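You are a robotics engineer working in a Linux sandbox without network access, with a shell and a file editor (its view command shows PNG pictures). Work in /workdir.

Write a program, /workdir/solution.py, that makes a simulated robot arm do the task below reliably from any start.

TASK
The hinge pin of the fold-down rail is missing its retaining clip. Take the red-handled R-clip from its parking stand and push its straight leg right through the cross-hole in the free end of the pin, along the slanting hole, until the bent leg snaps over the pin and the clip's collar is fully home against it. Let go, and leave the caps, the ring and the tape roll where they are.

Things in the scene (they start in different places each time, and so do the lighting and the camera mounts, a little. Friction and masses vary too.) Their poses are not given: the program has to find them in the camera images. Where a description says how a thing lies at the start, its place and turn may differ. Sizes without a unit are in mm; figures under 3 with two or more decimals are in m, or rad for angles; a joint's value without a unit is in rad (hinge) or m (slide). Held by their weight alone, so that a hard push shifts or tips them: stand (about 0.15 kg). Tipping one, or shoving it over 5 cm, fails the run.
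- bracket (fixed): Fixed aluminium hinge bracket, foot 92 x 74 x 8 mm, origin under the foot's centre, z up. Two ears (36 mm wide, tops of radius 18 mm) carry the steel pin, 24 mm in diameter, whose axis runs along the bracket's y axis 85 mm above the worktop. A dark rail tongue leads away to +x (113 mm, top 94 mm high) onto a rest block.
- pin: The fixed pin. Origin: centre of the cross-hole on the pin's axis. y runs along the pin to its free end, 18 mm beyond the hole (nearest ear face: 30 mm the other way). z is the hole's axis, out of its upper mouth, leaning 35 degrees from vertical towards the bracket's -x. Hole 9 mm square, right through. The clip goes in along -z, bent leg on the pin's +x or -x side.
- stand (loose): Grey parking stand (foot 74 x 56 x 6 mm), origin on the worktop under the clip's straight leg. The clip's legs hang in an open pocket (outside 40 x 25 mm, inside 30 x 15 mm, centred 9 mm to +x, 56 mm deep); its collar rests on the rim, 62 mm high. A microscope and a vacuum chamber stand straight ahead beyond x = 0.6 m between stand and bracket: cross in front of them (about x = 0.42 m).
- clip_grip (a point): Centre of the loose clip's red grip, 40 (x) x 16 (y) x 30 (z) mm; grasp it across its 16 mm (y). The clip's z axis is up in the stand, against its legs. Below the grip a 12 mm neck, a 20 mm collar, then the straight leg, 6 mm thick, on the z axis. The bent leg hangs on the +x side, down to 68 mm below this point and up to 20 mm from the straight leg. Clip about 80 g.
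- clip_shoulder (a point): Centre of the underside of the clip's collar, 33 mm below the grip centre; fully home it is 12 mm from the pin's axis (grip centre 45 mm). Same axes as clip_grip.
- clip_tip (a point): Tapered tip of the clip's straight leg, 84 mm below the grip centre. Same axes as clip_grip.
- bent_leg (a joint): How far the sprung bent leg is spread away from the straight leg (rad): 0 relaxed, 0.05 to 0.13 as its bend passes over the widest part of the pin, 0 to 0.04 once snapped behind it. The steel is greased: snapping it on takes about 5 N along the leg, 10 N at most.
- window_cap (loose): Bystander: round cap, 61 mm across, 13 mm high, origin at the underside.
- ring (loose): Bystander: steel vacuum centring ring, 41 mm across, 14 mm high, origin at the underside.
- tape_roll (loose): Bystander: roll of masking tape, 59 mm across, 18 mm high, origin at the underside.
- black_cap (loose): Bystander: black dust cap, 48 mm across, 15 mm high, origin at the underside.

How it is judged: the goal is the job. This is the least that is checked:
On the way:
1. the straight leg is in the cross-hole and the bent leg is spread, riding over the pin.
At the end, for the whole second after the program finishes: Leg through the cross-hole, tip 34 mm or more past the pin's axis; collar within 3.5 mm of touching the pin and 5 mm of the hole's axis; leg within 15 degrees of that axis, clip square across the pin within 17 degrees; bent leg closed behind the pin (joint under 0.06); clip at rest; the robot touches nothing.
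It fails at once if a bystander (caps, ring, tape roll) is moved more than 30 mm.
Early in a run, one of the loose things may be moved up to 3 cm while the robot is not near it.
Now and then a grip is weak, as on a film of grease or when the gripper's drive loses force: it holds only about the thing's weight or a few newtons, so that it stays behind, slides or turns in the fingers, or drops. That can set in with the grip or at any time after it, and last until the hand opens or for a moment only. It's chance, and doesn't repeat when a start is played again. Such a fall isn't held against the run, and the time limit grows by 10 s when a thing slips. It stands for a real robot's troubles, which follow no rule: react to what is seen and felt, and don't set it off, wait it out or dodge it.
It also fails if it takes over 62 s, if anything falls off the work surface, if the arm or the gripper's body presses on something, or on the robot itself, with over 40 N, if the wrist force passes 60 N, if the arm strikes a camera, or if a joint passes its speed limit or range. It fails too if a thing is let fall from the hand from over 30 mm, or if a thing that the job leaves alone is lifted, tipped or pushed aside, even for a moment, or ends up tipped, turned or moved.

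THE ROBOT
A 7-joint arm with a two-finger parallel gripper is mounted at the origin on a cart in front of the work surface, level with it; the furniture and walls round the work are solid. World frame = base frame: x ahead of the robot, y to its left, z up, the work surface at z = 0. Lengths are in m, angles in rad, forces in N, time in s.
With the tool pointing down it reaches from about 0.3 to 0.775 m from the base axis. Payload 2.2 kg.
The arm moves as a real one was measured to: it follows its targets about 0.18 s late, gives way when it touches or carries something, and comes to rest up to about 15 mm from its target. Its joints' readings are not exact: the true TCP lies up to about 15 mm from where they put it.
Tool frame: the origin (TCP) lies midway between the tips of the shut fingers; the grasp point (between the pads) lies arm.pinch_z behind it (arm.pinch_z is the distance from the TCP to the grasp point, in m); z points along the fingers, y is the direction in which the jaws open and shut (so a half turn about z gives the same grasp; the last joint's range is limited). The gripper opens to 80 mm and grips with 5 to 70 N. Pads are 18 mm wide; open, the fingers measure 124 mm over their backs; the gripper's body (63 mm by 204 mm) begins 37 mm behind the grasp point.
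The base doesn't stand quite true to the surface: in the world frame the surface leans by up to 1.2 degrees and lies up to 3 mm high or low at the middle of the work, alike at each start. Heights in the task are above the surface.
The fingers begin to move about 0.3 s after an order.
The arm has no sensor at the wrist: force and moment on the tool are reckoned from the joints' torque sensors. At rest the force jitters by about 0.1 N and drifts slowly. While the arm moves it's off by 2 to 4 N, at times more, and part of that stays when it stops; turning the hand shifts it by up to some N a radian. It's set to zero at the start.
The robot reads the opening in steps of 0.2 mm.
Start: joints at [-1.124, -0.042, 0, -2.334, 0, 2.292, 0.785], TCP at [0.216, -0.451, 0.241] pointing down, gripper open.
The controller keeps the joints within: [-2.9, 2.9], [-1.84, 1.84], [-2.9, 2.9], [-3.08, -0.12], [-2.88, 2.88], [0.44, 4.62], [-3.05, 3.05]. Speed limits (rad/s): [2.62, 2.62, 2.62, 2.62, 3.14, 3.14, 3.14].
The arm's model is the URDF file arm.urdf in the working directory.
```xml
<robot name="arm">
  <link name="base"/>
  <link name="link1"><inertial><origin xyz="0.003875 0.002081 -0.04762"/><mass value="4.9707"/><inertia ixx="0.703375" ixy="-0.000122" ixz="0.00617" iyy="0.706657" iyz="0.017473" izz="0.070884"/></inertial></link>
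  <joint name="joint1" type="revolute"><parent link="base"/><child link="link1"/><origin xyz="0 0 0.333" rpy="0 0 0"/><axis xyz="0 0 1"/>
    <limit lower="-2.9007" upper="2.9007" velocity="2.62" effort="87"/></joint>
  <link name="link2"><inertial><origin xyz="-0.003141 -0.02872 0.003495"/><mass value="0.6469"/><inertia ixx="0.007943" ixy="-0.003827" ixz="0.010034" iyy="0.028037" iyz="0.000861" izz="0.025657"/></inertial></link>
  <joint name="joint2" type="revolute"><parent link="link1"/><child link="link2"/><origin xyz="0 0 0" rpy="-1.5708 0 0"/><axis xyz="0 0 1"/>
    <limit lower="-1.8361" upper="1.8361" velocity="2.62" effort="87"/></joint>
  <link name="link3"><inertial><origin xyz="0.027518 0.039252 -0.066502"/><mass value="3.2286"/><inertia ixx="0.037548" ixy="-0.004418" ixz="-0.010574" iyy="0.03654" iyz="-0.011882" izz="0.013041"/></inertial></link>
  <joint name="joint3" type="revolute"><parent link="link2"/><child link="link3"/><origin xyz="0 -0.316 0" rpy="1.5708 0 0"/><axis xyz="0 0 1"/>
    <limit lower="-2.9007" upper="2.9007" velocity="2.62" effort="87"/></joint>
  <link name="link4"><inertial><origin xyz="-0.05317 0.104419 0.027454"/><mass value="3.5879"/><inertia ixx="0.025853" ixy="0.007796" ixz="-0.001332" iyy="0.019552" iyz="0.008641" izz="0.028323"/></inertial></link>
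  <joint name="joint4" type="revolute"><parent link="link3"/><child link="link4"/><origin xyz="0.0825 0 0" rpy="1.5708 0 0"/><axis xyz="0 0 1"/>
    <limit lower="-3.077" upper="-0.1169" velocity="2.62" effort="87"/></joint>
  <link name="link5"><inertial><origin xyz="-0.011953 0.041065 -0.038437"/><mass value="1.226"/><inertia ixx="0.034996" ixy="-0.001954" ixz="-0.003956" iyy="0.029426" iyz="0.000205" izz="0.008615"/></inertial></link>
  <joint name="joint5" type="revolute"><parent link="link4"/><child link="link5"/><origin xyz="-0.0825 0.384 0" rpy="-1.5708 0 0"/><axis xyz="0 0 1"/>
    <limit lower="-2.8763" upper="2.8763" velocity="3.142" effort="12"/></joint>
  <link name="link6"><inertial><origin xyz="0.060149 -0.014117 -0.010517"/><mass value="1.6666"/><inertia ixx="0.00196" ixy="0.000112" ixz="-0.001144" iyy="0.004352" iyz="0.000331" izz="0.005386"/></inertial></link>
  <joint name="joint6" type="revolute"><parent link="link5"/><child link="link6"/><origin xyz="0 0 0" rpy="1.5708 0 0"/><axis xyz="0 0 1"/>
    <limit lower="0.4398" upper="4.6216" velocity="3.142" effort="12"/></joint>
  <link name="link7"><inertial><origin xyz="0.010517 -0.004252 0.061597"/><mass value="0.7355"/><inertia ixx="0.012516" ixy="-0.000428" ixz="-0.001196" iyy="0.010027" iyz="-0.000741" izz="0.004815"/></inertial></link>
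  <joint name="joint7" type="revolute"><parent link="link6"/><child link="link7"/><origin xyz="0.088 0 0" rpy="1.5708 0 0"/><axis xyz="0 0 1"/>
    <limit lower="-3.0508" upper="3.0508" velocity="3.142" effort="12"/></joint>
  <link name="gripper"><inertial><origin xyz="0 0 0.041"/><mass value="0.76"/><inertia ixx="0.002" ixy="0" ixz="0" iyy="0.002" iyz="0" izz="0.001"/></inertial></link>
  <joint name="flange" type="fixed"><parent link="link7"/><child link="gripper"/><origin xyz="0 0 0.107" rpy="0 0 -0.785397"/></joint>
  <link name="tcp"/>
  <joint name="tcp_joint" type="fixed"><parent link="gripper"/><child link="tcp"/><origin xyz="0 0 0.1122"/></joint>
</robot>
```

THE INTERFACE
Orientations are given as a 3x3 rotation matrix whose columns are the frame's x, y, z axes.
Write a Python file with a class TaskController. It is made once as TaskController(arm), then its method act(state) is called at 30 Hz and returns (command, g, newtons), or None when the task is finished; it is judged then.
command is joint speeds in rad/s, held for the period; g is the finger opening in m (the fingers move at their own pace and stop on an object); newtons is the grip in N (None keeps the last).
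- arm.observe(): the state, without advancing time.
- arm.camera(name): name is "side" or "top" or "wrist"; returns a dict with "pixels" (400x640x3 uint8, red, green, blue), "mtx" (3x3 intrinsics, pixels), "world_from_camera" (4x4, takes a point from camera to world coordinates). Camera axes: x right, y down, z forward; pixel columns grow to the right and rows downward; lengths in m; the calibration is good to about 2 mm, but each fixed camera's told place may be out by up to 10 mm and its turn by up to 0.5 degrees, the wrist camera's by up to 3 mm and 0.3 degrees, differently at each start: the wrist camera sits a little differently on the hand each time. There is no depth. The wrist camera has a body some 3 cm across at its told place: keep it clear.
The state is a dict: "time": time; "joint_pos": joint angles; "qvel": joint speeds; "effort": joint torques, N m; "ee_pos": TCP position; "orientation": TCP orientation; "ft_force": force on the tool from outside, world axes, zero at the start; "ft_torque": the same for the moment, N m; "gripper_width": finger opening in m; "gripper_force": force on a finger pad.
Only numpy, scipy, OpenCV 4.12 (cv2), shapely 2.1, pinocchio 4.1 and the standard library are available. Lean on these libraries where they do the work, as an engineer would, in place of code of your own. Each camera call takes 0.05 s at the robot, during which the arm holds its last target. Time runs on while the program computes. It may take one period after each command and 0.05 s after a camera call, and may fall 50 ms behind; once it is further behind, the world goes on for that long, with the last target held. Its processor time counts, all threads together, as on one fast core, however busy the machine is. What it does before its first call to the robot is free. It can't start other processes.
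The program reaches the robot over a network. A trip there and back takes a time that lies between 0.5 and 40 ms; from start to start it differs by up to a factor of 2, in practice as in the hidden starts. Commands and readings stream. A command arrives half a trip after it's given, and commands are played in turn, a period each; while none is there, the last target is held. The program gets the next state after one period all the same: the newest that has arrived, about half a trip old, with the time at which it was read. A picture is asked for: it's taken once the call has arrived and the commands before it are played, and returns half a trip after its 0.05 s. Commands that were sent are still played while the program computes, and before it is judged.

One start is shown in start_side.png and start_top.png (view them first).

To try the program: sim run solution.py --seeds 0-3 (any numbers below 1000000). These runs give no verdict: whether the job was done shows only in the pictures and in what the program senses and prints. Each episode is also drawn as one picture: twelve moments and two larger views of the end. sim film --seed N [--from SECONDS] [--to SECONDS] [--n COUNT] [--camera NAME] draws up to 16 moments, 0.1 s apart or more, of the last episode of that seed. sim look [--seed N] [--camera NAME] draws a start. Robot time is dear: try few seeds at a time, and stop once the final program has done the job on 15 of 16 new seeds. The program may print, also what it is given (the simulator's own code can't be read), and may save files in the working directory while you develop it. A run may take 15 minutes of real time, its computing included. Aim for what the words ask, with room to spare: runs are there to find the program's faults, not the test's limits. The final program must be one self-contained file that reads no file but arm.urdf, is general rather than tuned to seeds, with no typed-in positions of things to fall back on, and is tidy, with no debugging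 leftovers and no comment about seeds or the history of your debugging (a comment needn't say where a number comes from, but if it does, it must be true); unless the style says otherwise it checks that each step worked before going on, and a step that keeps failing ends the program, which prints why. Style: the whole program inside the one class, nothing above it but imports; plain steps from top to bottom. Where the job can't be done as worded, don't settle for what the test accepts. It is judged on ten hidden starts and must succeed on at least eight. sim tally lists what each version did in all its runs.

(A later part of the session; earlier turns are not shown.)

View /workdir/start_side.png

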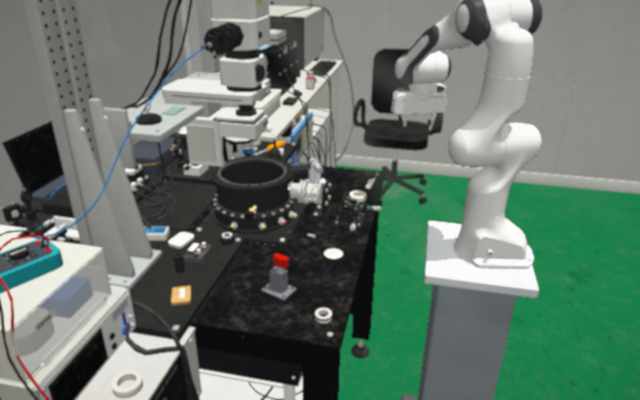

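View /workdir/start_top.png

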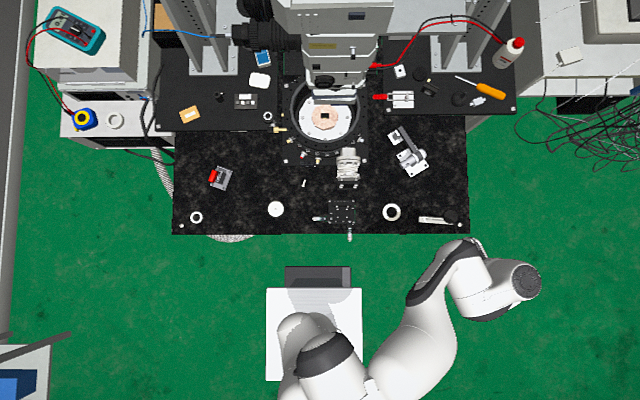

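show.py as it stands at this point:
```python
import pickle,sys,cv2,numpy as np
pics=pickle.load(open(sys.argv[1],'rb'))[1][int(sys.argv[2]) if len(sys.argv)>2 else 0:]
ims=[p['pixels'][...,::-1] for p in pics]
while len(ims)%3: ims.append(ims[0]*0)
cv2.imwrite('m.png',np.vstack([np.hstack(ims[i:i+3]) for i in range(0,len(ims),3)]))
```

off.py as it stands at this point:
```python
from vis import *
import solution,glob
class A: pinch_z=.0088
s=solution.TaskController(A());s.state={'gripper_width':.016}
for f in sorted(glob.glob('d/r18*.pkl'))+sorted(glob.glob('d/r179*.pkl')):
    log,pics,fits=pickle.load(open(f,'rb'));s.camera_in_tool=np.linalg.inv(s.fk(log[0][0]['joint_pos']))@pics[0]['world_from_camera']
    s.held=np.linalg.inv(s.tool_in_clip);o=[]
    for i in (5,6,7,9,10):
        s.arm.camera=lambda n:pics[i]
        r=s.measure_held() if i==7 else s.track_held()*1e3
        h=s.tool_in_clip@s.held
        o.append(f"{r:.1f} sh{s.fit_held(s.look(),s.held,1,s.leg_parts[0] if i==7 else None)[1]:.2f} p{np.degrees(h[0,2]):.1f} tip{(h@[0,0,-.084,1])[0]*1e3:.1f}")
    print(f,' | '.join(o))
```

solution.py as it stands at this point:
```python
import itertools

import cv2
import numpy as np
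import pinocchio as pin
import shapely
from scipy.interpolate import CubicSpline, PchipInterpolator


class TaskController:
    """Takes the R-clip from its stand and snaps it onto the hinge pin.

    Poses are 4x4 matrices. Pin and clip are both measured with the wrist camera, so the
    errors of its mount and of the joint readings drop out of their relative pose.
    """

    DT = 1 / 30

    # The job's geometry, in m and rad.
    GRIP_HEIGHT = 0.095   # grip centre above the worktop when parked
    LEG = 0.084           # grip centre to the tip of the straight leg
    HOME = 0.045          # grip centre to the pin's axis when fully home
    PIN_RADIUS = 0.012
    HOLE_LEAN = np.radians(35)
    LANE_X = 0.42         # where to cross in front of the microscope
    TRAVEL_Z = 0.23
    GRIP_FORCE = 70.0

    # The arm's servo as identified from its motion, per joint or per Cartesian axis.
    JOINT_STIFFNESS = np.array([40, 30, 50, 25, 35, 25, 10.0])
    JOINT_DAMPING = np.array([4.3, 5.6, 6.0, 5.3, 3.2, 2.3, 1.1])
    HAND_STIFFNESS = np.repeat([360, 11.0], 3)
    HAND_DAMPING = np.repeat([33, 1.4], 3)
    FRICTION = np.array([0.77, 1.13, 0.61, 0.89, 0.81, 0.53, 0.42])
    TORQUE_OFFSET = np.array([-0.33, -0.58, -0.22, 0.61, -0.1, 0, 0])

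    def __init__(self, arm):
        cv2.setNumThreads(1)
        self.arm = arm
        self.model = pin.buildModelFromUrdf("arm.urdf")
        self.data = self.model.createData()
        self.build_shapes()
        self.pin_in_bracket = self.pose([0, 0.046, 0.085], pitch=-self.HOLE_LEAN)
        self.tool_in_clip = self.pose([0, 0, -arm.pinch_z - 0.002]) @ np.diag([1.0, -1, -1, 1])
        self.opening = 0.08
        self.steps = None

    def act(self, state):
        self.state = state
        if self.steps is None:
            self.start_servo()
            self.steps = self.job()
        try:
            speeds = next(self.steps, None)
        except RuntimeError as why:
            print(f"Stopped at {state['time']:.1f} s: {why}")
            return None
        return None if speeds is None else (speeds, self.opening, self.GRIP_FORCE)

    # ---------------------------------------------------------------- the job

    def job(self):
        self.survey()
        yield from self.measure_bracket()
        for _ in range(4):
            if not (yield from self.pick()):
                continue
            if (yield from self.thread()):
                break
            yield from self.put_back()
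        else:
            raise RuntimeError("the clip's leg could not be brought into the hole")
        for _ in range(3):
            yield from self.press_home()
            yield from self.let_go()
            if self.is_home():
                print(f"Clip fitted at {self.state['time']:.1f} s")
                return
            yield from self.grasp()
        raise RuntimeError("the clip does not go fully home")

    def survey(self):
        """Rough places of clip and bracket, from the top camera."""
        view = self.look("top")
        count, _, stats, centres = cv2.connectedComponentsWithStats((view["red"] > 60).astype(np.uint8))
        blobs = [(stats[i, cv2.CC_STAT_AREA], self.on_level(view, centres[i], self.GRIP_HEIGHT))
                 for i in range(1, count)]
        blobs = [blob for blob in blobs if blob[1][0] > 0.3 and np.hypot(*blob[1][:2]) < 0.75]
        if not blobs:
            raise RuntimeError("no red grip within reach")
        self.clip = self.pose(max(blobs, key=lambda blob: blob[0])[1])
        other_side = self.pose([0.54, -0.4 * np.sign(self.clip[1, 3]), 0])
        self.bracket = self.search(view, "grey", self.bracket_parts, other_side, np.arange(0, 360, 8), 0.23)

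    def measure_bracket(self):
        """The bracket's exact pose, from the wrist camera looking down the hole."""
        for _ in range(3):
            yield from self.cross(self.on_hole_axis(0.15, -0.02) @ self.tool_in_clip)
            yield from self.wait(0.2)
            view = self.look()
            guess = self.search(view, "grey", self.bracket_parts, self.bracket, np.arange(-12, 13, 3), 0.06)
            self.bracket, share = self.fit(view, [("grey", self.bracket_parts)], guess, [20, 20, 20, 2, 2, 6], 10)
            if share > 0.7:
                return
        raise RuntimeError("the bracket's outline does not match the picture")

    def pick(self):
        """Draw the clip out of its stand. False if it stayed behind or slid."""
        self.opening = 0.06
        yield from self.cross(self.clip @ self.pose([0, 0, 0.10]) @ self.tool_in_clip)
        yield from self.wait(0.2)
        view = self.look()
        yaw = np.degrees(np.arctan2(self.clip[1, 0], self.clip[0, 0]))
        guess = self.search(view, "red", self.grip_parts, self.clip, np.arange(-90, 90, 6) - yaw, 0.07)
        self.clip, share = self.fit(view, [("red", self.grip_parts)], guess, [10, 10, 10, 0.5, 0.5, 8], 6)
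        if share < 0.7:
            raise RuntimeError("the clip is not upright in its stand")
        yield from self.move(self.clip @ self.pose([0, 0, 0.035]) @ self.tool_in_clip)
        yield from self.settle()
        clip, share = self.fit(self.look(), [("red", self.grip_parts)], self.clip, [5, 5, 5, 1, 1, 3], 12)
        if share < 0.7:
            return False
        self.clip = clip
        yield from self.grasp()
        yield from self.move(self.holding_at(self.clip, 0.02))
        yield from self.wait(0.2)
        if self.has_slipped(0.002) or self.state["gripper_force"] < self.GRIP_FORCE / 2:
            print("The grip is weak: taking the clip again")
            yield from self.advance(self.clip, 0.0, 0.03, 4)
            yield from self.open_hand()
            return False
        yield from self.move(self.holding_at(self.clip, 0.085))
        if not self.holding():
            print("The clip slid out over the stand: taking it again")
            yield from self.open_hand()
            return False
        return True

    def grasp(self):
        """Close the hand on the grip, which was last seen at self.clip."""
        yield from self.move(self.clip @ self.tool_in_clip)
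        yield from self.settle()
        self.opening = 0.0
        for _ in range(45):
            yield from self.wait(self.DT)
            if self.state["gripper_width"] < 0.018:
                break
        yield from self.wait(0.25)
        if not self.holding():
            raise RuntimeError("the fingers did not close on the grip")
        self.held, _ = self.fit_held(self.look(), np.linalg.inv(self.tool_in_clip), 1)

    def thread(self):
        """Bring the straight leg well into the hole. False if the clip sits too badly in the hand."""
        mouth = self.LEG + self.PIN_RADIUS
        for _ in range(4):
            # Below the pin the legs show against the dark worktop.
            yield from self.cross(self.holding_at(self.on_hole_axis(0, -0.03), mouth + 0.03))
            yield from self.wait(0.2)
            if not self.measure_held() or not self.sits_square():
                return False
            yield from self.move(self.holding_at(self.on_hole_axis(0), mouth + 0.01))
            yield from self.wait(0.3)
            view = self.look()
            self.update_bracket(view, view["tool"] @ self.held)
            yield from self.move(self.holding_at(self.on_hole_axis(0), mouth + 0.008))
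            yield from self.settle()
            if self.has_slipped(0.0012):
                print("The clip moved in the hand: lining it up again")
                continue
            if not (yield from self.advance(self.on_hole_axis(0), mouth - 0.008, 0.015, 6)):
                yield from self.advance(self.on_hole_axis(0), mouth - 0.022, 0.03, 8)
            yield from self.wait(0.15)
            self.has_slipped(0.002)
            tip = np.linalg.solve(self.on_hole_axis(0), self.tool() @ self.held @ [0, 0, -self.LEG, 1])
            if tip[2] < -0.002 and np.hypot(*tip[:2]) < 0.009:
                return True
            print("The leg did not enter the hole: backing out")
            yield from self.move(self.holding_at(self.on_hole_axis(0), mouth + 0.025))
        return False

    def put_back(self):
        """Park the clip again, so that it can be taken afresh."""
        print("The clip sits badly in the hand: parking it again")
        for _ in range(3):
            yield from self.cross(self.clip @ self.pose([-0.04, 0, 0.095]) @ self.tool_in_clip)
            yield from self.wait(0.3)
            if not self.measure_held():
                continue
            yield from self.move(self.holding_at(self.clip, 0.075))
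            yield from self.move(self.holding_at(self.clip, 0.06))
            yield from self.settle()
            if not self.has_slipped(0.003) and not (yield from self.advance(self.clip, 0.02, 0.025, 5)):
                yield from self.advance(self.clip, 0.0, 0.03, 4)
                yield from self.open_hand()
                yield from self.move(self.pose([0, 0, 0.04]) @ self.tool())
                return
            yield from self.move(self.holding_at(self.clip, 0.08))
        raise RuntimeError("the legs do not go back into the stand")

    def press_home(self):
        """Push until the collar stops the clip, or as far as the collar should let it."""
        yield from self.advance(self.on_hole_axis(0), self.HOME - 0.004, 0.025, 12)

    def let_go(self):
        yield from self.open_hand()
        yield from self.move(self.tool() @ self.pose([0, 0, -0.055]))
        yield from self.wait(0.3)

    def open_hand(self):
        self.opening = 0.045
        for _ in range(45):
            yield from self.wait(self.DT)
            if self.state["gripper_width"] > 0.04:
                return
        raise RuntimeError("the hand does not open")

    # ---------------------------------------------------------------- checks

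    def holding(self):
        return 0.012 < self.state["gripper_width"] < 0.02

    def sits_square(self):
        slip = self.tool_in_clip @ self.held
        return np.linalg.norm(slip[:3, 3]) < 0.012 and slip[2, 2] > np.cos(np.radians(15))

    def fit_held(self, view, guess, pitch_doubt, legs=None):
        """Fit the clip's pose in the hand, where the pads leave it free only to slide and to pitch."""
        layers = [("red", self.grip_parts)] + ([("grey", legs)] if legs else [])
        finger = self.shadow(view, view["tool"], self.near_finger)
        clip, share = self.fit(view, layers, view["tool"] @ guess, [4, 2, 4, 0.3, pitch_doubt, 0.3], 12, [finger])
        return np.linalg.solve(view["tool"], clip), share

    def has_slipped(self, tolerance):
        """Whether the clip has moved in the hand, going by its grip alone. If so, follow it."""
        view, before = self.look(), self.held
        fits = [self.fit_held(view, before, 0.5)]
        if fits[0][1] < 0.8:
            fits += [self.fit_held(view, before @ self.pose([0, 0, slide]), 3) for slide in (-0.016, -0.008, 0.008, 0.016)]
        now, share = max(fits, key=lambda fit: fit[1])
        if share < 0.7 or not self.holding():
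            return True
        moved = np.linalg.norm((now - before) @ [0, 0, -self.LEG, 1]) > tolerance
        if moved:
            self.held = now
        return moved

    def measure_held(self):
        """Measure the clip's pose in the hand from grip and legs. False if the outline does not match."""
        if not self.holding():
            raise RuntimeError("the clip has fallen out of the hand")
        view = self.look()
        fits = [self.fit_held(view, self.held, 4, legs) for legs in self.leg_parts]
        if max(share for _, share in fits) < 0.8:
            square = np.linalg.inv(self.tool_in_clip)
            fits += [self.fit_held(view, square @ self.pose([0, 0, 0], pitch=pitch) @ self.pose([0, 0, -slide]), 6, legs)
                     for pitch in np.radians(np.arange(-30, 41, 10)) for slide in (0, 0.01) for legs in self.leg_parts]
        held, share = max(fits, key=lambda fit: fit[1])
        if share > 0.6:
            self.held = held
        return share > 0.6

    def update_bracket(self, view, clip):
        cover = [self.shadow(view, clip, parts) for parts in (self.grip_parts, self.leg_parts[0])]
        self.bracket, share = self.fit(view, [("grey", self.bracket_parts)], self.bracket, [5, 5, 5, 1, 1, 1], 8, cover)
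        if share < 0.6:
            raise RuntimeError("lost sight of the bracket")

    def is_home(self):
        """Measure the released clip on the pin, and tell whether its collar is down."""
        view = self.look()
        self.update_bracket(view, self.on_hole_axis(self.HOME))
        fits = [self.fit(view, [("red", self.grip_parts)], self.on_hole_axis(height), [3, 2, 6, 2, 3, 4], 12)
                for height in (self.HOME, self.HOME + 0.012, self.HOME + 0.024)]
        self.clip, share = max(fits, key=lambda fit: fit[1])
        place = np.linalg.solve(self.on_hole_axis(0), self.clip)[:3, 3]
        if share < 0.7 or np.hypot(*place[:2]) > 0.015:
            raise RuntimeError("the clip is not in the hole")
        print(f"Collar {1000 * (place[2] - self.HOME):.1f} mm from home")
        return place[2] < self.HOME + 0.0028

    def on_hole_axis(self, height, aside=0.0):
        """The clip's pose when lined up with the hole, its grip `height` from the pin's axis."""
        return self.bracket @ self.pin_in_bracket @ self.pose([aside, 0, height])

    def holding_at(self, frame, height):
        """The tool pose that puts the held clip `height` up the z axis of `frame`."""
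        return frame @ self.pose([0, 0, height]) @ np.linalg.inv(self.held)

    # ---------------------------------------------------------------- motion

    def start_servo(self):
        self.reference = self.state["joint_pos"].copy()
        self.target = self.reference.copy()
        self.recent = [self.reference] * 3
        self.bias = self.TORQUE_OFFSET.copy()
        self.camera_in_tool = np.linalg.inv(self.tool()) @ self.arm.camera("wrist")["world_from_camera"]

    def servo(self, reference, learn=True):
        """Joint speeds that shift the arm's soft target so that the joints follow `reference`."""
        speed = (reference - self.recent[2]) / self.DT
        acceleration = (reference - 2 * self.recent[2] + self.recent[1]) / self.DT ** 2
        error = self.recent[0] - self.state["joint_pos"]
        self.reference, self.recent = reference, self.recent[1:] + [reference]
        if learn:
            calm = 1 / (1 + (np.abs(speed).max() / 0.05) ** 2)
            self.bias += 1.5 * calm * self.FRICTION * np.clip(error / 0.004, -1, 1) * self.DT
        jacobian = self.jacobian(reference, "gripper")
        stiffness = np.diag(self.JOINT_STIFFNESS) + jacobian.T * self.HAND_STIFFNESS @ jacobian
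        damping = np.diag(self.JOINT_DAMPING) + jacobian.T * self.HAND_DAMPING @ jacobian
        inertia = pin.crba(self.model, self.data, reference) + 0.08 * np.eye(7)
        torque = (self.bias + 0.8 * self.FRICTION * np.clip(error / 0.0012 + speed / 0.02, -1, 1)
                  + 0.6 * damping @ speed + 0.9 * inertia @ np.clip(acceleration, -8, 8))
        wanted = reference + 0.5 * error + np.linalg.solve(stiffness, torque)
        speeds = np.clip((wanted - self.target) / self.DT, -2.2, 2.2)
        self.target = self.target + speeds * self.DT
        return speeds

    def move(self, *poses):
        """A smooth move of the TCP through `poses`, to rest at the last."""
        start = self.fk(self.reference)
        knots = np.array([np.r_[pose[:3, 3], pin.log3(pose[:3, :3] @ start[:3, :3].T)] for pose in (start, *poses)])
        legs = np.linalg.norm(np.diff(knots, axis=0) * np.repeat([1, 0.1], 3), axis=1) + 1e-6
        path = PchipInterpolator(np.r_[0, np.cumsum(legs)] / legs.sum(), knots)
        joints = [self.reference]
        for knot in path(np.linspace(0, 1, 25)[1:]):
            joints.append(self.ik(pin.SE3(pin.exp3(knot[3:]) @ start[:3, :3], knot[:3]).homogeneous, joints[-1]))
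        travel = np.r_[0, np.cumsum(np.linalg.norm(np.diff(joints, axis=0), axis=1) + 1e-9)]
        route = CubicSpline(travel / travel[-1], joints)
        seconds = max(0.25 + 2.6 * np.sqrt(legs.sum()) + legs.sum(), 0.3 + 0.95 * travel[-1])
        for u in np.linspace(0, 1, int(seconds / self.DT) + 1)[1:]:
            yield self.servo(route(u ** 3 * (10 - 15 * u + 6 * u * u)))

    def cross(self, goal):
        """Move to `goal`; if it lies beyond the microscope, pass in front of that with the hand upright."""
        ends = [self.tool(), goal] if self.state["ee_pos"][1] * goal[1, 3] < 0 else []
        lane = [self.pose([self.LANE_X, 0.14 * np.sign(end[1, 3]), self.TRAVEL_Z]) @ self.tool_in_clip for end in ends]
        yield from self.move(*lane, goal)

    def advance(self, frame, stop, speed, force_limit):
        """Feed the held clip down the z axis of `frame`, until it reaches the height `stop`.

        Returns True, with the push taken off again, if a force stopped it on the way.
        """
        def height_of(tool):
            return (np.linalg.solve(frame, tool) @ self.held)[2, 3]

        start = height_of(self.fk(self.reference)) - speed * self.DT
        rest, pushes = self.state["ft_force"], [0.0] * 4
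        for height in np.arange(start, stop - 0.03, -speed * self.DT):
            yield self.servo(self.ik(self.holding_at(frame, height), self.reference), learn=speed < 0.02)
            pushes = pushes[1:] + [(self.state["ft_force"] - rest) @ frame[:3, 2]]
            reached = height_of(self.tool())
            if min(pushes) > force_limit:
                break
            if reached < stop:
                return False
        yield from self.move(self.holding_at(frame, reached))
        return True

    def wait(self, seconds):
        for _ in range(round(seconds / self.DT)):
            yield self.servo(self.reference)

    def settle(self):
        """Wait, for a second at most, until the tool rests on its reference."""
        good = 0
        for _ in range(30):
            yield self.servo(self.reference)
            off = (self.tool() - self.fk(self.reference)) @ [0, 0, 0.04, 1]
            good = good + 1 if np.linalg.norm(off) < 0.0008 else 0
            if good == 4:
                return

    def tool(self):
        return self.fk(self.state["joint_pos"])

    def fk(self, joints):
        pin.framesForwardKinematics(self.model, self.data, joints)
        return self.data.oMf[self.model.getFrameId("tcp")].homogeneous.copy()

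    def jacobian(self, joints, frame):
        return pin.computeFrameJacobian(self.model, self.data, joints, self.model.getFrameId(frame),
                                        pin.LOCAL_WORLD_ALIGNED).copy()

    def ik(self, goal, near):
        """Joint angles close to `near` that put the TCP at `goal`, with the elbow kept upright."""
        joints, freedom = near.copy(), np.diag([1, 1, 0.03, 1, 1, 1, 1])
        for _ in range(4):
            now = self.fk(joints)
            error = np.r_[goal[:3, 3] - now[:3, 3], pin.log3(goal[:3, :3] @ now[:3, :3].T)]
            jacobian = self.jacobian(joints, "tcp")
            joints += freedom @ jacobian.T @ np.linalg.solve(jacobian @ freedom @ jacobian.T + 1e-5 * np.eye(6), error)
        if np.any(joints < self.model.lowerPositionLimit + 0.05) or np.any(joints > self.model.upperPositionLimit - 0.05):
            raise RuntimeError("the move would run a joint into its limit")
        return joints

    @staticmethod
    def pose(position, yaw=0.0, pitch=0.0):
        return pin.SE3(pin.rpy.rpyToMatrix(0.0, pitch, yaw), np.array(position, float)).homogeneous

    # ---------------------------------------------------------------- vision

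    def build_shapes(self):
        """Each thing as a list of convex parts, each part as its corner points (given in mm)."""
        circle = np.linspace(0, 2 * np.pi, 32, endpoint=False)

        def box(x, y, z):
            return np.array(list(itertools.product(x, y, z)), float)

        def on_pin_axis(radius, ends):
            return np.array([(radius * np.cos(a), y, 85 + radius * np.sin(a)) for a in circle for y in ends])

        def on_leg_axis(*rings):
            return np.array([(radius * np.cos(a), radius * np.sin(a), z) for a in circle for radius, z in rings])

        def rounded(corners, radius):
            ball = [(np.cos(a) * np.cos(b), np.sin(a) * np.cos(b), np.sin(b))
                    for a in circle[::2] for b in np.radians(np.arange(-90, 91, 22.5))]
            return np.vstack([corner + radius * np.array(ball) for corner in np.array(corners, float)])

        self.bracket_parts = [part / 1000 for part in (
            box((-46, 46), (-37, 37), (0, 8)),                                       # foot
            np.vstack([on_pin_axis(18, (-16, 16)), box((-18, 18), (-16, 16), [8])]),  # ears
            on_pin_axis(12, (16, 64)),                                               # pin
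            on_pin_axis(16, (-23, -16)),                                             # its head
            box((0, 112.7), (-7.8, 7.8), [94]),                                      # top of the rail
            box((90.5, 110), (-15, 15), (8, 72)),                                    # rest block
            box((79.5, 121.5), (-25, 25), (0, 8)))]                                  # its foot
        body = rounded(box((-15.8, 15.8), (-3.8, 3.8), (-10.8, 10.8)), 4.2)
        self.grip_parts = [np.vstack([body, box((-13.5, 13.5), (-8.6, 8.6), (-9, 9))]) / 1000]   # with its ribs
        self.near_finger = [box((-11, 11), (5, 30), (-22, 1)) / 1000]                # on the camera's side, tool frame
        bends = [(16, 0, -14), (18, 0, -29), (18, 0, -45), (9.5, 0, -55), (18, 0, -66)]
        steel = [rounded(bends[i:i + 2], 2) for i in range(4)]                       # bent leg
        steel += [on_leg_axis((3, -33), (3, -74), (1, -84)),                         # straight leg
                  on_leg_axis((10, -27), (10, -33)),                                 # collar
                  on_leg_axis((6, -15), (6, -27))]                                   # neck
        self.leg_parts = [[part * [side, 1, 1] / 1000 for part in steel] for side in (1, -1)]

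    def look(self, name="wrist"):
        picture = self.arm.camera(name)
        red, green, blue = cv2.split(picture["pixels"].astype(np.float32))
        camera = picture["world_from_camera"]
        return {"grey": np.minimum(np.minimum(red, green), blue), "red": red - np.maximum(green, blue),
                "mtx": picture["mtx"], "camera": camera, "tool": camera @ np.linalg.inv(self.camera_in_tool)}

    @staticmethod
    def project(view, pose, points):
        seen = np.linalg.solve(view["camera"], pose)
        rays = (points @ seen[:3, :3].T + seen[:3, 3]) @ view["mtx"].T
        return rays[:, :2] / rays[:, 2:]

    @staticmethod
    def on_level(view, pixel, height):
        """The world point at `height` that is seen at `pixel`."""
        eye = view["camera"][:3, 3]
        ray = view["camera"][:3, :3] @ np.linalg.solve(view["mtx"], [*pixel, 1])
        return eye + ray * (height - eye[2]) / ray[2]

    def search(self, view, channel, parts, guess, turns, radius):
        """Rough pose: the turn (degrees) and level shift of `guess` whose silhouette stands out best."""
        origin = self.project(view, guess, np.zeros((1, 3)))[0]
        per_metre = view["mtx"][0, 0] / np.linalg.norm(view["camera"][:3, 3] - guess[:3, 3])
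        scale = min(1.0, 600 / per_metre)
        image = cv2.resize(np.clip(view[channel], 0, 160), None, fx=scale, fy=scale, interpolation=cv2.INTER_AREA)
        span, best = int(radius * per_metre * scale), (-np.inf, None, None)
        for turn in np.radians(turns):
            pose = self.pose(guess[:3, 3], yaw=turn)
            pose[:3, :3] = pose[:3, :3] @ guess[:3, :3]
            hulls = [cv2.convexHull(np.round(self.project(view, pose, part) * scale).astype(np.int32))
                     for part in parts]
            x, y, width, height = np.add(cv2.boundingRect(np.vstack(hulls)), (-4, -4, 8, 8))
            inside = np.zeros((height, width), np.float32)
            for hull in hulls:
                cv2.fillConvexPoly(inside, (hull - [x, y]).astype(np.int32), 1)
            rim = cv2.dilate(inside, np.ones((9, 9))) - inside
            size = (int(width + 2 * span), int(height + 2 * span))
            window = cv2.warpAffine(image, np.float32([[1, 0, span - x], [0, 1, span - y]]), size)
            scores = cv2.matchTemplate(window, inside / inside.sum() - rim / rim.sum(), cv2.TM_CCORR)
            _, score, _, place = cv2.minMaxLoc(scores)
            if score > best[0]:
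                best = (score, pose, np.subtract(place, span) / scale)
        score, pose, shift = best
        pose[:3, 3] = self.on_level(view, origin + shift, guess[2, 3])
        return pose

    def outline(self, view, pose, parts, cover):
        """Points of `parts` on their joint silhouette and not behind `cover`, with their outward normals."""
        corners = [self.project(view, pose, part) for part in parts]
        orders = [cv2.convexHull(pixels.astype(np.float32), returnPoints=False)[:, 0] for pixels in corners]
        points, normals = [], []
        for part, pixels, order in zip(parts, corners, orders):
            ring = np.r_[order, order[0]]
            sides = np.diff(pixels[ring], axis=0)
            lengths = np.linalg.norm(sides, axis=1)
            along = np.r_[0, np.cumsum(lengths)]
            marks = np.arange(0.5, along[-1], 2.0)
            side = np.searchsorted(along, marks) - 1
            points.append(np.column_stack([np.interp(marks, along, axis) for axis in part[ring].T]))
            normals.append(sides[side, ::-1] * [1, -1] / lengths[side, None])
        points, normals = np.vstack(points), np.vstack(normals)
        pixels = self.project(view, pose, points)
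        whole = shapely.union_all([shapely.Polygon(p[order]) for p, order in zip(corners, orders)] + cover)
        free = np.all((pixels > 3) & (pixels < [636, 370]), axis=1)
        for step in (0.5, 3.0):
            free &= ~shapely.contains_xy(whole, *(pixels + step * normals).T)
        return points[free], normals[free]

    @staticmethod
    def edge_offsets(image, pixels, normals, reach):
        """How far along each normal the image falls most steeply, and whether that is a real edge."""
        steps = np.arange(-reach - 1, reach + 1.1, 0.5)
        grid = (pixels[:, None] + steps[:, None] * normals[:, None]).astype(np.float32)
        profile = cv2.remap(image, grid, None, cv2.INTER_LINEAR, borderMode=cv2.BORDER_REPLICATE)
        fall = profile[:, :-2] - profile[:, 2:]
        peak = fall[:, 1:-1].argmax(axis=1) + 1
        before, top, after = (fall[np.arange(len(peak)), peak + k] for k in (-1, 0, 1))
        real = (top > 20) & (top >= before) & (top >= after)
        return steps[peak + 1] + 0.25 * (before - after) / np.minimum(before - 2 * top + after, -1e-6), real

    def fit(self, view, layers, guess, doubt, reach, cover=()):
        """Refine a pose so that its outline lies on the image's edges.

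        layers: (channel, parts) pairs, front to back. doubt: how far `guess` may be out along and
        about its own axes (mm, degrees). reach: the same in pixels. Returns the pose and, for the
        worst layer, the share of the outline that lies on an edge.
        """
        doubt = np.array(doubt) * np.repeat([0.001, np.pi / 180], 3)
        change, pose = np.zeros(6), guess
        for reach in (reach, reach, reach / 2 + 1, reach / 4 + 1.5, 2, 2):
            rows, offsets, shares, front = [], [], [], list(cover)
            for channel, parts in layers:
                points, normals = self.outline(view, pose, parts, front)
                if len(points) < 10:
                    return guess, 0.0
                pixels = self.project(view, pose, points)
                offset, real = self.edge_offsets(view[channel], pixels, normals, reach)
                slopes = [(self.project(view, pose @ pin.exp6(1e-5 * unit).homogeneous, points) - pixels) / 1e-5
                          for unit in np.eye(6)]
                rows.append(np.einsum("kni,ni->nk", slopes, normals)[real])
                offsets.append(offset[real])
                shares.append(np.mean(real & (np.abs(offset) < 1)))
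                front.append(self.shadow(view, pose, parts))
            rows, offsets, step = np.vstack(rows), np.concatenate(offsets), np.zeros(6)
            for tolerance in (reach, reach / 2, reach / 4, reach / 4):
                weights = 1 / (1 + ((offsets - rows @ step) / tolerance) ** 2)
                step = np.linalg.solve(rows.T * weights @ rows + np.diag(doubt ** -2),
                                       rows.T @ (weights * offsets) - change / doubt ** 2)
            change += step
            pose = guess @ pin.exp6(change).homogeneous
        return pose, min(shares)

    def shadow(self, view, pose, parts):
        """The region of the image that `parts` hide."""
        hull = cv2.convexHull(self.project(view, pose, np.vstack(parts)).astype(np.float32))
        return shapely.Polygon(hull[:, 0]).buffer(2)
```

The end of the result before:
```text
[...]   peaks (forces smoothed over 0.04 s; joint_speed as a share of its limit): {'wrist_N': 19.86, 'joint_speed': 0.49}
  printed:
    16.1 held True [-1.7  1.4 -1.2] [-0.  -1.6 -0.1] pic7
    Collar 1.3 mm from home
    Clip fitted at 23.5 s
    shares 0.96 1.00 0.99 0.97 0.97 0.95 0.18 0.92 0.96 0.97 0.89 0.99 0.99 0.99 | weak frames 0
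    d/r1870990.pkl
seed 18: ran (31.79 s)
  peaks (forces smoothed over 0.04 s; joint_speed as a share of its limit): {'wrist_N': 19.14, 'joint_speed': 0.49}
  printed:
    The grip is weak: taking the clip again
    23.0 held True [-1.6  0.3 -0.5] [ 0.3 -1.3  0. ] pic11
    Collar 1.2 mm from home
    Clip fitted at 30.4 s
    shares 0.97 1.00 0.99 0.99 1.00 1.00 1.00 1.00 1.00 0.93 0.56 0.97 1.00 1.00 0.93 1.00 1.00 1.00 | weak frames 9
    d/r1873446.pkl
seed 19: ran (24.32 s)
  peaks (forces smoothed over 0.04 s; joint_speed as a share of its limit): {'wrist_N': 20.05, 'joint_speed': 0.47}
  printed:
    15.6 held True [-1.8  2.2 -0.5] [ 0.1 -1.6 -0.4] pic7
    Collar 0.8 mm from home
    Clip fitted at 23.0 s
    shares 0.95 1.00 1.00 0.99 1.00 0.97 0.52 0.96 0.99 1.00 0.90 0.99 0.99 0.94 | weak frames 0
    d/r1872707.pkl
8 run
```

```bash
cd /workdir; python3 - <<'E'
import pickle,numpy as np
log,pics,fits=pickle.load(open('d/r1873446.pkl','rb'))
print([(round(s['time'],1),round(s['gripper_force'],1),round(s['gripper_width']*1e3,1)) for s,_ in log[270:420:4]])
print([round(p['t'],1) for p in pics])
E
python3 show.py d/r1873446.pkl 3; sim tally
```

View /workdir/m.png

```text
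[(9.3, 0.0, 60.0), (9.4, 0.0, 50.7), (9.5, 0.0, 37.7), (9.7, 0.0, 24.3), (9.8, 70.0, 15.5), (9.9, 70.0, 15.5), (10.1, 5.7, 16.0), (10.2, 5.6, 16.0), (10.4, 70.0, 15.5), (10.5, 70.0, 15.5), (10.6, 70.0, 15.5), (10.8, 70.0, 15.5), (11.0, 70.0, 15.5), (11.1, 70.0, 15.5), (11.2, 70.0, 15.5), (11.4, 70.0, 15.5), (11.5, 70.0, 15.5), (11.6, 70.0, 15.5), (11.8, 70.0, 15.5), (11.9, 70.0, 15.5), (12.0, 0.0, 21.8), (12.2, 0.0, 34.7), (12.3, 0.0, 44.1), (12.4, 0.0, 44.9), (12.6, 0.0, 46.2), (12.7, 0.0, 57.0), (12.8, 0.0, 59.8), (13.0, 0.0, 60.0), (13.1, 0.0, 60.0), (13.2, 0.0, 60.0), (13.4, 0.0, 60.0), (13.5, 0.0, 60.0), (13.7, 0.0, 60.0), (13.8, 0.0, 60.0), (13.9, 0.0, 60.0), (14.1, 0.0, 60.0), (14.2, 0.0, 60.0), (14.3, 0.0, 60.0)]
[0.0, 0.0, 2.8, 6.9, 8.0, 10.0, 10.9, 13.6, 14.9, 16.9, 17.8, 23.0, 24.1, 24.6, 26.5, 30.4]
version 1, probe0.py: 2 runs, on seeds 0-1; peak wrist force 0 N, highest fall 0 mm, largest shift of a thing to be left alone 0 mm
version 2, p1.py: 1 runs, on seeds 0; peak wrist force 2 N, highest fall 0 mm, largest shift of a thing to be left alone 0 mm
version 3, p2.py: 1 runs, on seeds 0; peak wrist force 2 N, highest fall 0 mm, largest shift of a thing to be left alone 0 mm
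version 4, dev.py: 1 runs, on seeds 0; peak wrist force 7 N, highest fall 0 mm, largest shift of a thing to be left alone 0 mm
version 5, dev.py: 3 runs, on seeds 1-3; peak wrist force 23 N, highest fall 0 mm, largest shift of a thing to be left alone 0 mm
version 6, dev.py: 8 runs, on seeds 4-11; peak wrist force 20 N, highest fall 0 mm, largest shift of a thing to be left alone 0 mm
version 7, f.py: 1 runs, on seeds 4; peak wrist force 5 N, highest fall 4 mm, largest shift of a thing to be left alone 0 mm
version 8, f.py: 1 runs, on seeds 5; peak wrist force 20 N, highest fall 0 mm, largest shift of a thing to be left alone 2 mm
version 9, f.py: 1 runs, on seeds 6; peak wrist force 16 N, highest fall 0 mm, largest shift of a thing to be left alone 0 mm
version 10, dev.py: 8 runs, on seeds 12-19; peak wrist force 20 N, highest fall 0 mm, largest shift of a thing to be left alone 0 mm
The program as it stands hasn't run.
```

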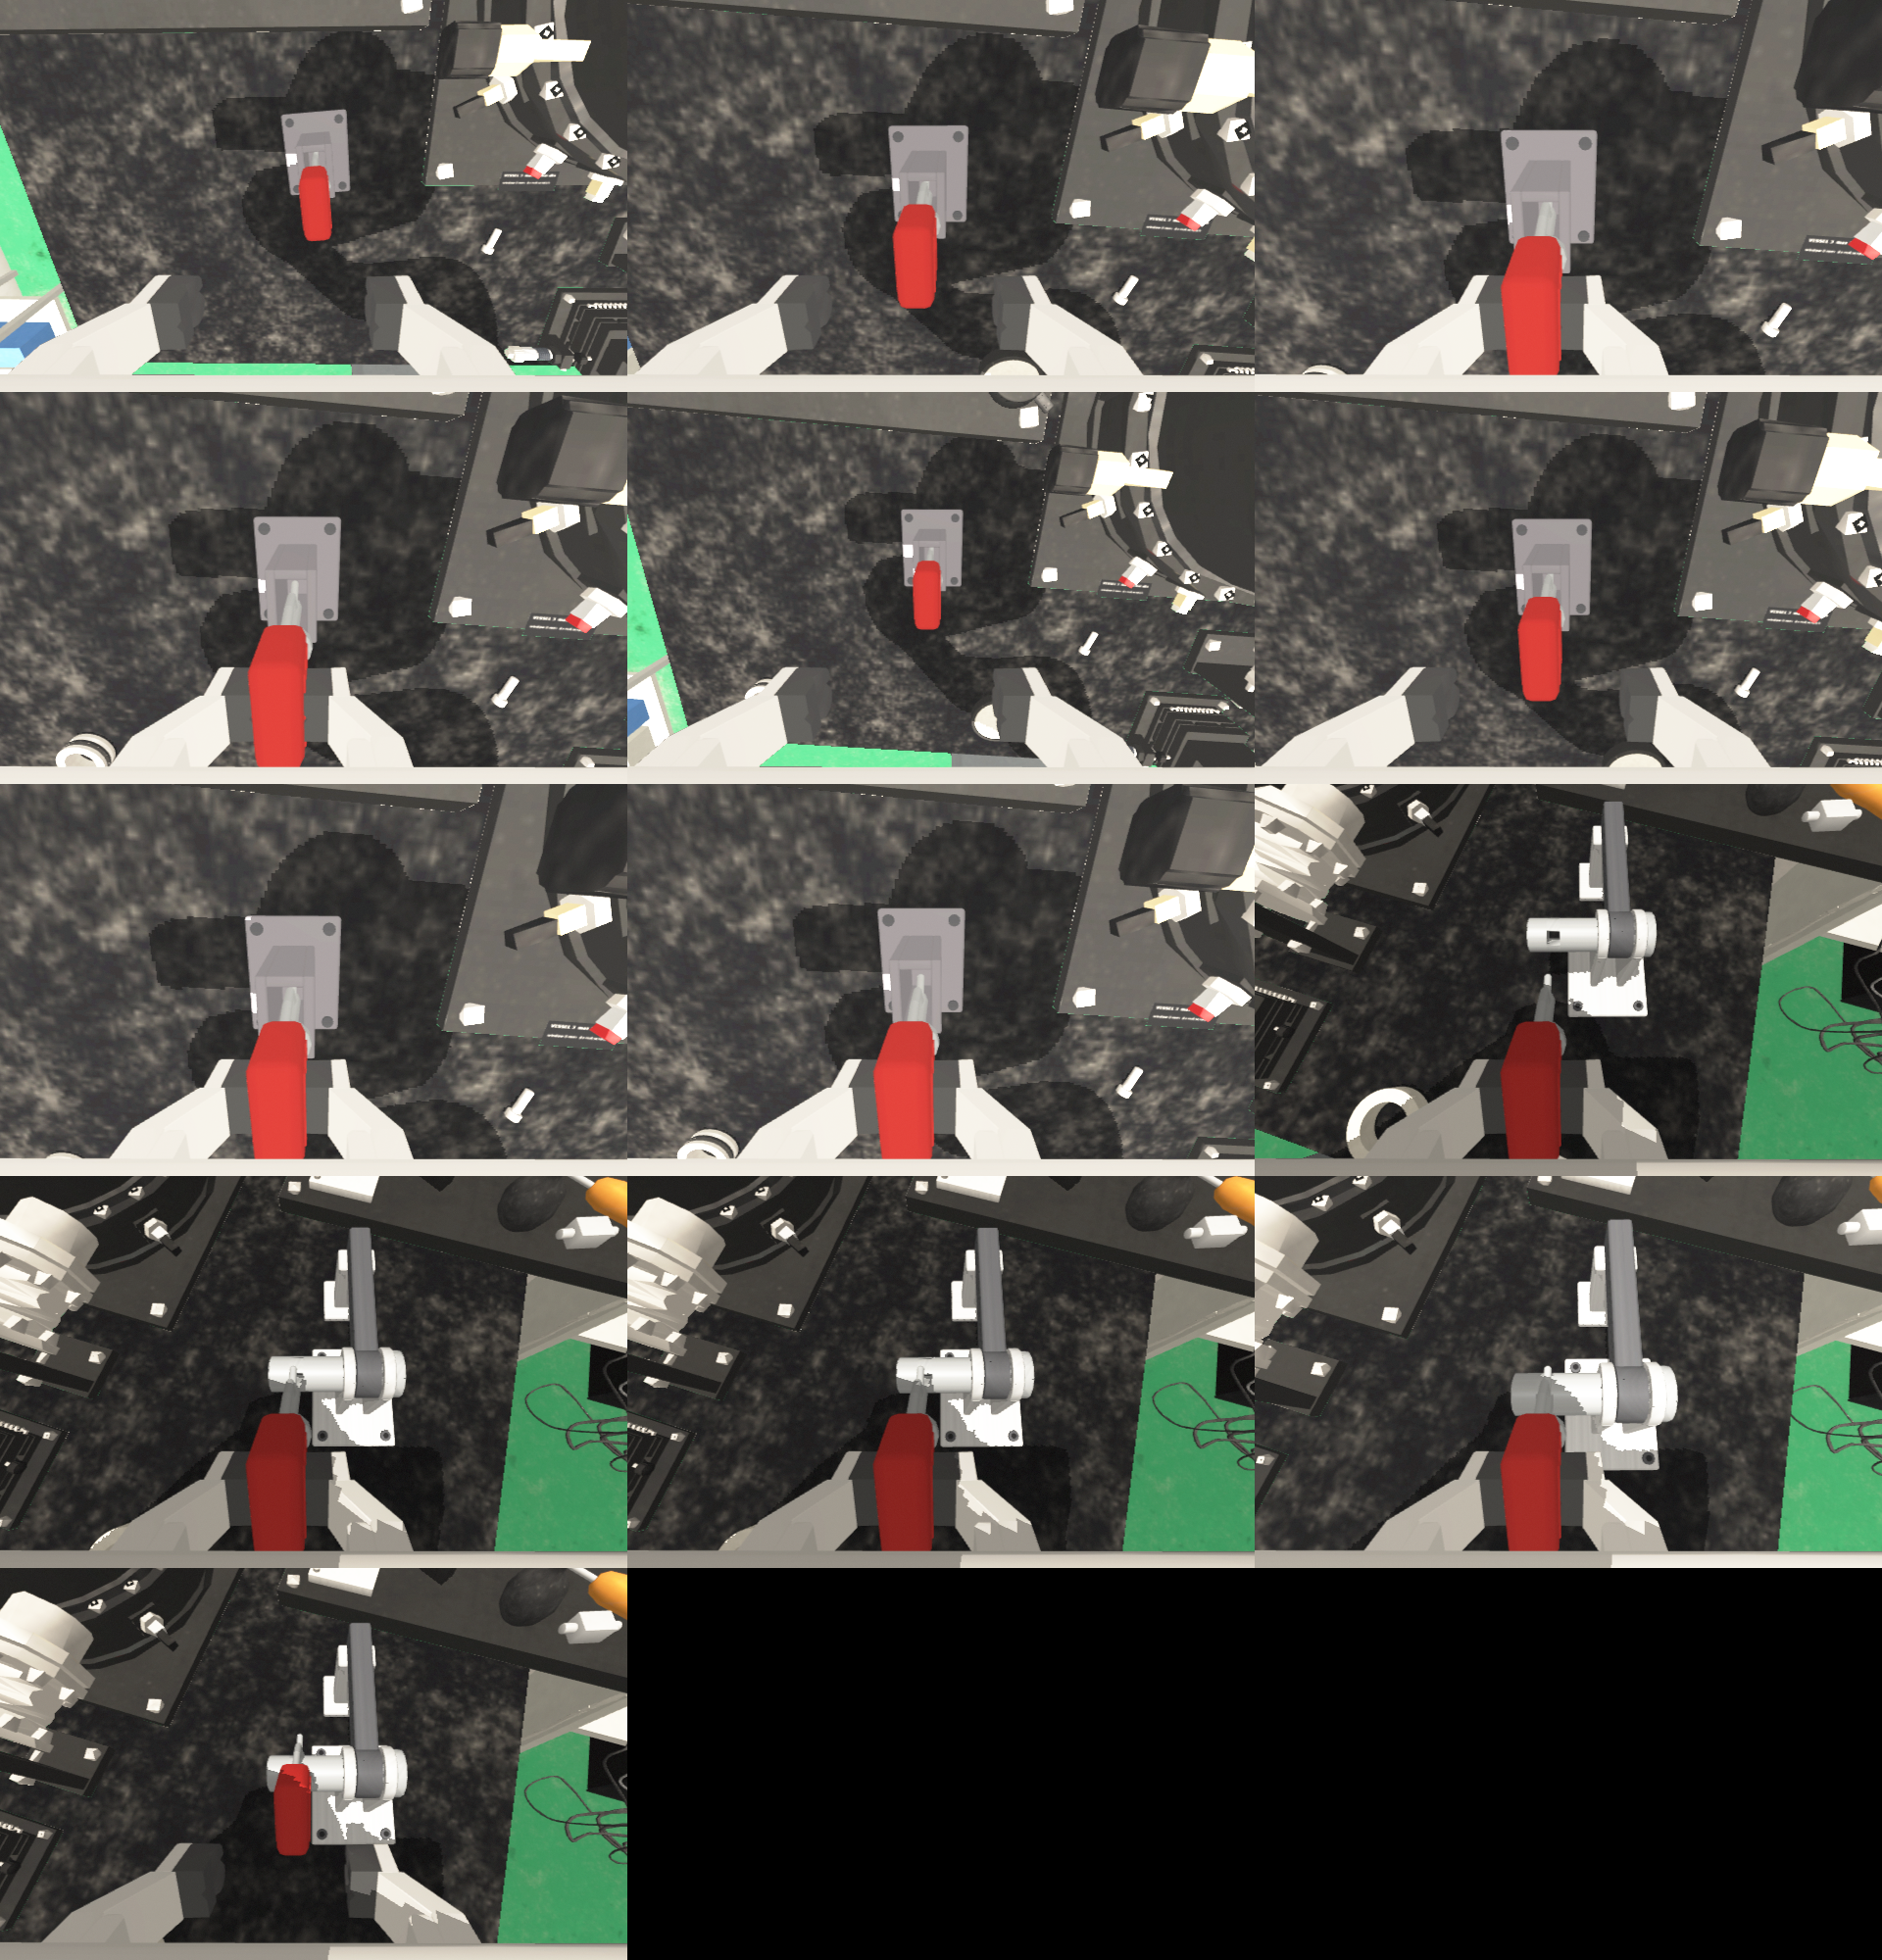

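```bash
cd /workdir; python3 - <<'E'
s=open('solution.py').read()
def rep(a,b):
    global s
    assert a in s,a
    s=s.replace(a,b)
rep('''        for _ in range(3):
            yield from self.press_home()
''','''        for attempt in range(3):
            if attempt:
                print("The collar is not down: taking hold and pushing again")
                yield from self.grasp()
            yield from self.press_home()
''')
rep('''                return
            yield from self.grasp()
''','''                return
''')
rep('''        if share < 0.7:
            return False
''','''        if share < 0.7:
            print("The grip is not where it was seen: looking again")
            return False
''')
rep('''        free = np.all((pixels > 3) & (pixels < [636, 370]), axis=1)
''','''        free = np.all((pixels > 3) & (pixels < [636, 345]), axis=1)   # lower rows show the gripper's body
''')
rep('''            self.has_slipped(0.002)
            tip''','''            if self.has_slipped(0.002):
                print("The clip moved in the hand on the way in")
            tip''')
rep('''    def let_go(self):
''','''    def let_go(self):
        """Open the hand and draw it back off the grip."""
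''')
rep('''    def sits_square(self):
''','''    def sits_square(self):
        """Whether the clip is close enough to its proper seat in the hand to be fitted."""
''')
rep('''    def update_bracket(self, view, clip):
''','''    def update_bracket(self, view, clip):
        """Refine the bracket's pose, leaving out what the clip hides."""
''')
rep('''    def look(self, name="wrist"):
''','''    def look(self, name="wrist"):
        """A picture, as a "grey" channel for the metal and a "red" one for the grip, with its poses."""
''')
rep('''    def grasp(self):''','''    def grasp(self):''')
rep("    LANE_X = 0.42         # where to cross in front of the microscope\n    TRAVEL_Z = 0.23\n    GRIP_FORCE = 70.0\n","    LANE_X = 0.42         # where to cross in front of the microscope\n    LANE_Z = 0.23\n    GRIP_FORCE = 70.0     # N\n")
rep("self.TRAVEL_Z","self.LANE_Z")
rep("        score, pose, shift = best","        _, pose, shift = best")
rep('''    def start_servo(self):''','''    def start(self):
        """Take over the arm where it stands, and note how the wrist camera sits on it."""''')
rep("self.start_servo()","self.start()")
rep('''        """Joint speeds that shift the arm's soft target so that the joints follow `reference`."""''','''        """Joint speeds that shift the arm's soft target so that the joints follow `reference`.

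        The target is led by the stretch that friction, damping and inertia call for; with `learn`,
        a slow integrator takes up the rest.
        """''')
rep('''    Poses are 4x4 matrices. Pin and clip are both measured with the wrist camera, so the
    errors of its mount and of the joint readings drop out of their relative pose.
''','''    Steps that take time are generators that yield one joint-speed command per period.
    Poses are 4x4 matrices; self.held is the clip's pose in the tool frame. Pin and clip are
    both measured with the wrist camera, so the errors of its mount and of the joint readings
    largely drop out of their relative pose.
''')
rep("        for reach in (reach, reach, reach / 2 + 1, reach / 4 + 1.5, 2, 2):","        for span in (reach, reach, reach / 2 + 1, reach / 4 + 1.5, 2, 2):")
rep("pixels, normals, reach)\n                slopes","pixels, normals, span)\n                slopes")
rep("(reach, reach / 2, reach / 4, reach / 4)","(span, span / 2, span / 4, span / 4)")
open('solution.py','w').write(s)
E
python3 off.py 2>&1 | tail -1; sed -i 's/s.track_held()\*1e3/s.has_slipped(.0012)/; s/s.held=np.linalg.inv(s.tool_in_clip);o=\[\]/s.arm.camera=lambda n:pics[5];s.held=s.fit_held(s.look(),np.linalg.inv(s.tool_in_clip),1)[0];o=[]/; s/    log,pics,fits=pickle.load(open(f,.rb.));/    log,pics,fits=pickle.load(open(f,"rb"))\n    if len(pics)!=12: continue\n    /' off.py; python3 off.py
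cat >> fault.txt <<'E'
        
    def advance(s,frame,stop,*a):
        if 'short' in F and stop==s.HOME-.004: del F['short'];stop+=.026
        return (yield from super().advance(frame,stop,*a))
    def pick(s):
        if 'flip' in F:
            keep=s.search
            def search(v,ch,*a):
                p=keep(v,ch,*a);return p@s.pose([0,0,0],yaw=np.pi) if ch=='red' else p
            s.search=search;mv=s.move
            def move(*p):
                if (s.fk(s.reference)[:3,0]@p[-1][:3,0])<-.5 and len(p)==1:
                    yield from mv(s.pose(s.tool()[:3,3])@s.pose([0,0,0],yaw=1.6)@np.linalg.inv(s.pose(s.tool()[:3,3]))@s.tool())
                yield from mv(*p)
            s.move=move
        r=yield from super().pick()
        if 'flip' in F:
            T=s.tool();yield from mv(s.pose(T[:3,3],yaw=1.5)@s.tool_in_clip)
        return r
E
mk(){ cat solution.py dev_tail.txt fault.txt > f.py; echo "F=$1" >> f.py; sim run f.py --seeds $2; }
mk "{'turn':(-25,.004),'short':1}" 7; mk "{'flip':1}" 2
```

```text
AttributeError: 'TaskController' object has no attribute 'track_held'
d/r1803302.pkl 0.0 sh0.97 p-0.8 tip0.6 | 0.0 sh0.99 p-0.8 tip0.6 | 1.0 sh0.95 p-1.7 tip1.3 | 0.0 sh1.00 p-1.7 tip1.3 | 0.0 sh1.00 p-1.7 tip1.3
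d/r1803371.pkl 0.0 sh0.99 p-0.7 tip-0.1 | 0.0 sh0.99 p-0.7 tip-0.1 | 1.0 sh0.96 p-1.7 tip1.1 | 0.0 sh0.99 p-1.7 tip1.1 | 0.0 sh0.99 p-1.7 tip1.1
d/r1803687.pkl 0.0 sh1.00 p-0.9 tip0.1 | 0.0 sh1.00 p-0.9 tip0.1 | 1.0 sh0.97 p-1.7 tip0.8 | 0.0 sh0.99 p-1.7 tip0.8 | 0.0 sh0.99 p-1.7 tip0.8
d/r1803881.pkl 0.0 sh1.00 p-0.8 tip0.2 | 0.0 sh1.00 p-0.8 tip0.2 | 1.0 sh0.96 p-1.5 tip0.8 | 0.0 sh1.00 p-1.5 tip0.8 | 0.0 sh1.00 p-1.5 tip0.8
d/r1851043.pkl 1.0 sh0.99 p-9.3 tip14.6 | 0.0 sh0.99 p-9.3 tip14.6 | 1.0 sh0.95 p-11.8 tip17.9 | 0.0 sh0.99 p-11.8 tip17.9 | 0.0 sh1.00 p-11.8 tip17.9
d/r1864416.pkl 0.0 sh1.00 p-0.8 tip0.1 | 0.0 sh1.00 p-0.8 tip0.1 | 1.0 sh0.96 p-1.8 tip1.1 | 0.0 sh1.00 p-1.8 tip1.1 | 0.0 sh0.99 p-1.8 tip1.1
d/r1864598.pkl 0.0 sh0.99 p-0.9 tip0.2 | 0.0 sh1.00 p-0.9 tip0.2 | 1.0 sh0.99 p-1.5 tip1.0 | 0.0 sh1.00 p-1.5 tip1.0 | 0.0 sh1.00 p-1.5 tip1.0
d/r1864833.pkl 0.0 sh1.00 p-0.8 tip0.1 | 0.0 sh1.00 p-0.8 tip0.1 | 1.0 sh0.97 p-1.8 tip0.9 | 0.0 sh1.00 p-1.8 tip0.9 | 0.0 sh1.00 p-1.8 tip0.9
d/r1865733.pkl 0.0 sh1.00 p-0.9 tip0.5 | 0.0 sh1.00 p-0.9 tip0.5 | 1.0 sh0.95 p-1.7 tip1.0 | 0.0 sh1.00 p-1.7 tip1.0 | 0.0 sh1.00 p-1.7 tip1.0
d/r1870990.pkl 0.0 sh1.00 p-0.7 tip-0.2 | 0.0 sh1.00 p-0.7 tip-0.2 | 1.0 sh0.96 p-1.6 tip0.6 | 0.0 sh0.99 p-1.6 tip0.6 | 0.0 sh0.99 p-1.6 tip0.6
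d/r1871592.pkl 0.0 sh1.00 p-0.8 tip0.3 | 0.0 sh1.00 p-0.8 tip0.3 | 1.0 sh0.94 p-1.4 tip0.6 | 0.0 sh1.00 p-1.4 tip0.6 | 0.0 sh1.00 p-1.4 tip0.6
d/r1872707.pkl 0.0 sh1.00 p-0.7 tip-0.5 | 0.0 sh1.00 p-0.7 tip-0.5 | 1.0 sh0.95 p-1.7 tip0.4 | 0.0 sh1.00 p-1.7 tip0.4 | 0.0 sh1.00 p-1.7 tip0.4
d/r1798430.pkl 0.0 sh1.00 p-0.7 tip-0.2 | 0.0 sh1.00 p-0.7 tip-0.2 | 1.0 sh0.93 p-1.7 tip0.7 | 0.0 sh1.00 p-1.7 tip0.7 | 0.0 sh1.00 p-1.7 tip0.7
d/r1798520.pkl 0.0 sh0.99 p-0.9 tip-0.1 | 0.0 sh1.00 p-0.9 tip-0.1 | 1.0 sh0.96 p-2.1 tip1.0 | 0.0 sh1.00 p-2.1 tip1.0 | 0.0 sh1.00 p-2.1 tip1.0
d/r1798524.pkl 0.0 sh0.99 p-0.9 tip-0.4 | 0.0 sh0.99 p-0.9 tip-0.4 | 1.0 sh0.96 p-2.0 tip0.7 | 0.0 sh1.00 p-2.0 tip0.7 | 0.0 sh1.00 p-2.0 tip0.7
d/r1798907.pkl 0.0 sh1.00 p-0.8 tip0.2 | 0.0 sh1.00 p-0.8 tip0.2 | 1.0 sh0.95 p-1.7 tip0.9 | 0.0 sh1.00 p-1.7 tip0.9 | 0.0 sh0.99 p-1.7 tip0.9
seed 7: ran (51.8 s)
  peaks (forces smoothed over 0.04 s; joint_speed as a share of its limit): {'wrist_N': 18.76, 'joint_speed': 0.47}
  printed:
    17.7 held True [-8.   1.7 -4.3] [ 0.3 24.1  0. ] pic7
    The clip sits badly in the hand: parking it again
    21.6 held True [-8.5  1.9 -5.2] [ 0.3 24.3 -0. ] pic8
    38.7 held True [-1.3  1.8 -1.8] [-0.  -1.4  0. ] pic14
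    Collar 21.0 mm from home
    The collar is not down: taking hold and pushing again
    Collar 0.6 mm from home
    Clip fitted at 50.4 s
    shares 0.97 1.00 1.00 0.93 0.93 0.82 0.00 0.97 0.00 0.93 1.00 0.99 1.00 1.00 0.95 0.15 0.94 1.00 1.00 0.94 0.53 0.74 0.91 0.69 | weak frames 1
    d/r1900509.pkl
seed 7 drawn, picture: /workdir/pics/film_28_7.png
1 run
seed 2: ran (29.62 s)
  peaks (forces smoothed over 0.04 s; joint_speed as a share of its limit): {'wrist_N': 18.69, 'joint_speed': 0.53}
  printed:
    21.0 held True [1.1 0.3 0.1] [-0.2  1.8 -0.2] pic7
    Collar 1.0 mm from home
    Clip fitted at 28.3 s
    shares 0.95 1.00 1.00 1.00 1.00 0.09 0.82 0.91 1.00 1.00 0.90 0.98 0.99 0.98 | weak frames 0
    d/r1908541.pkl
seed 2 drawn, picture: /workdir/pics/film_29_2.png
1 run
```

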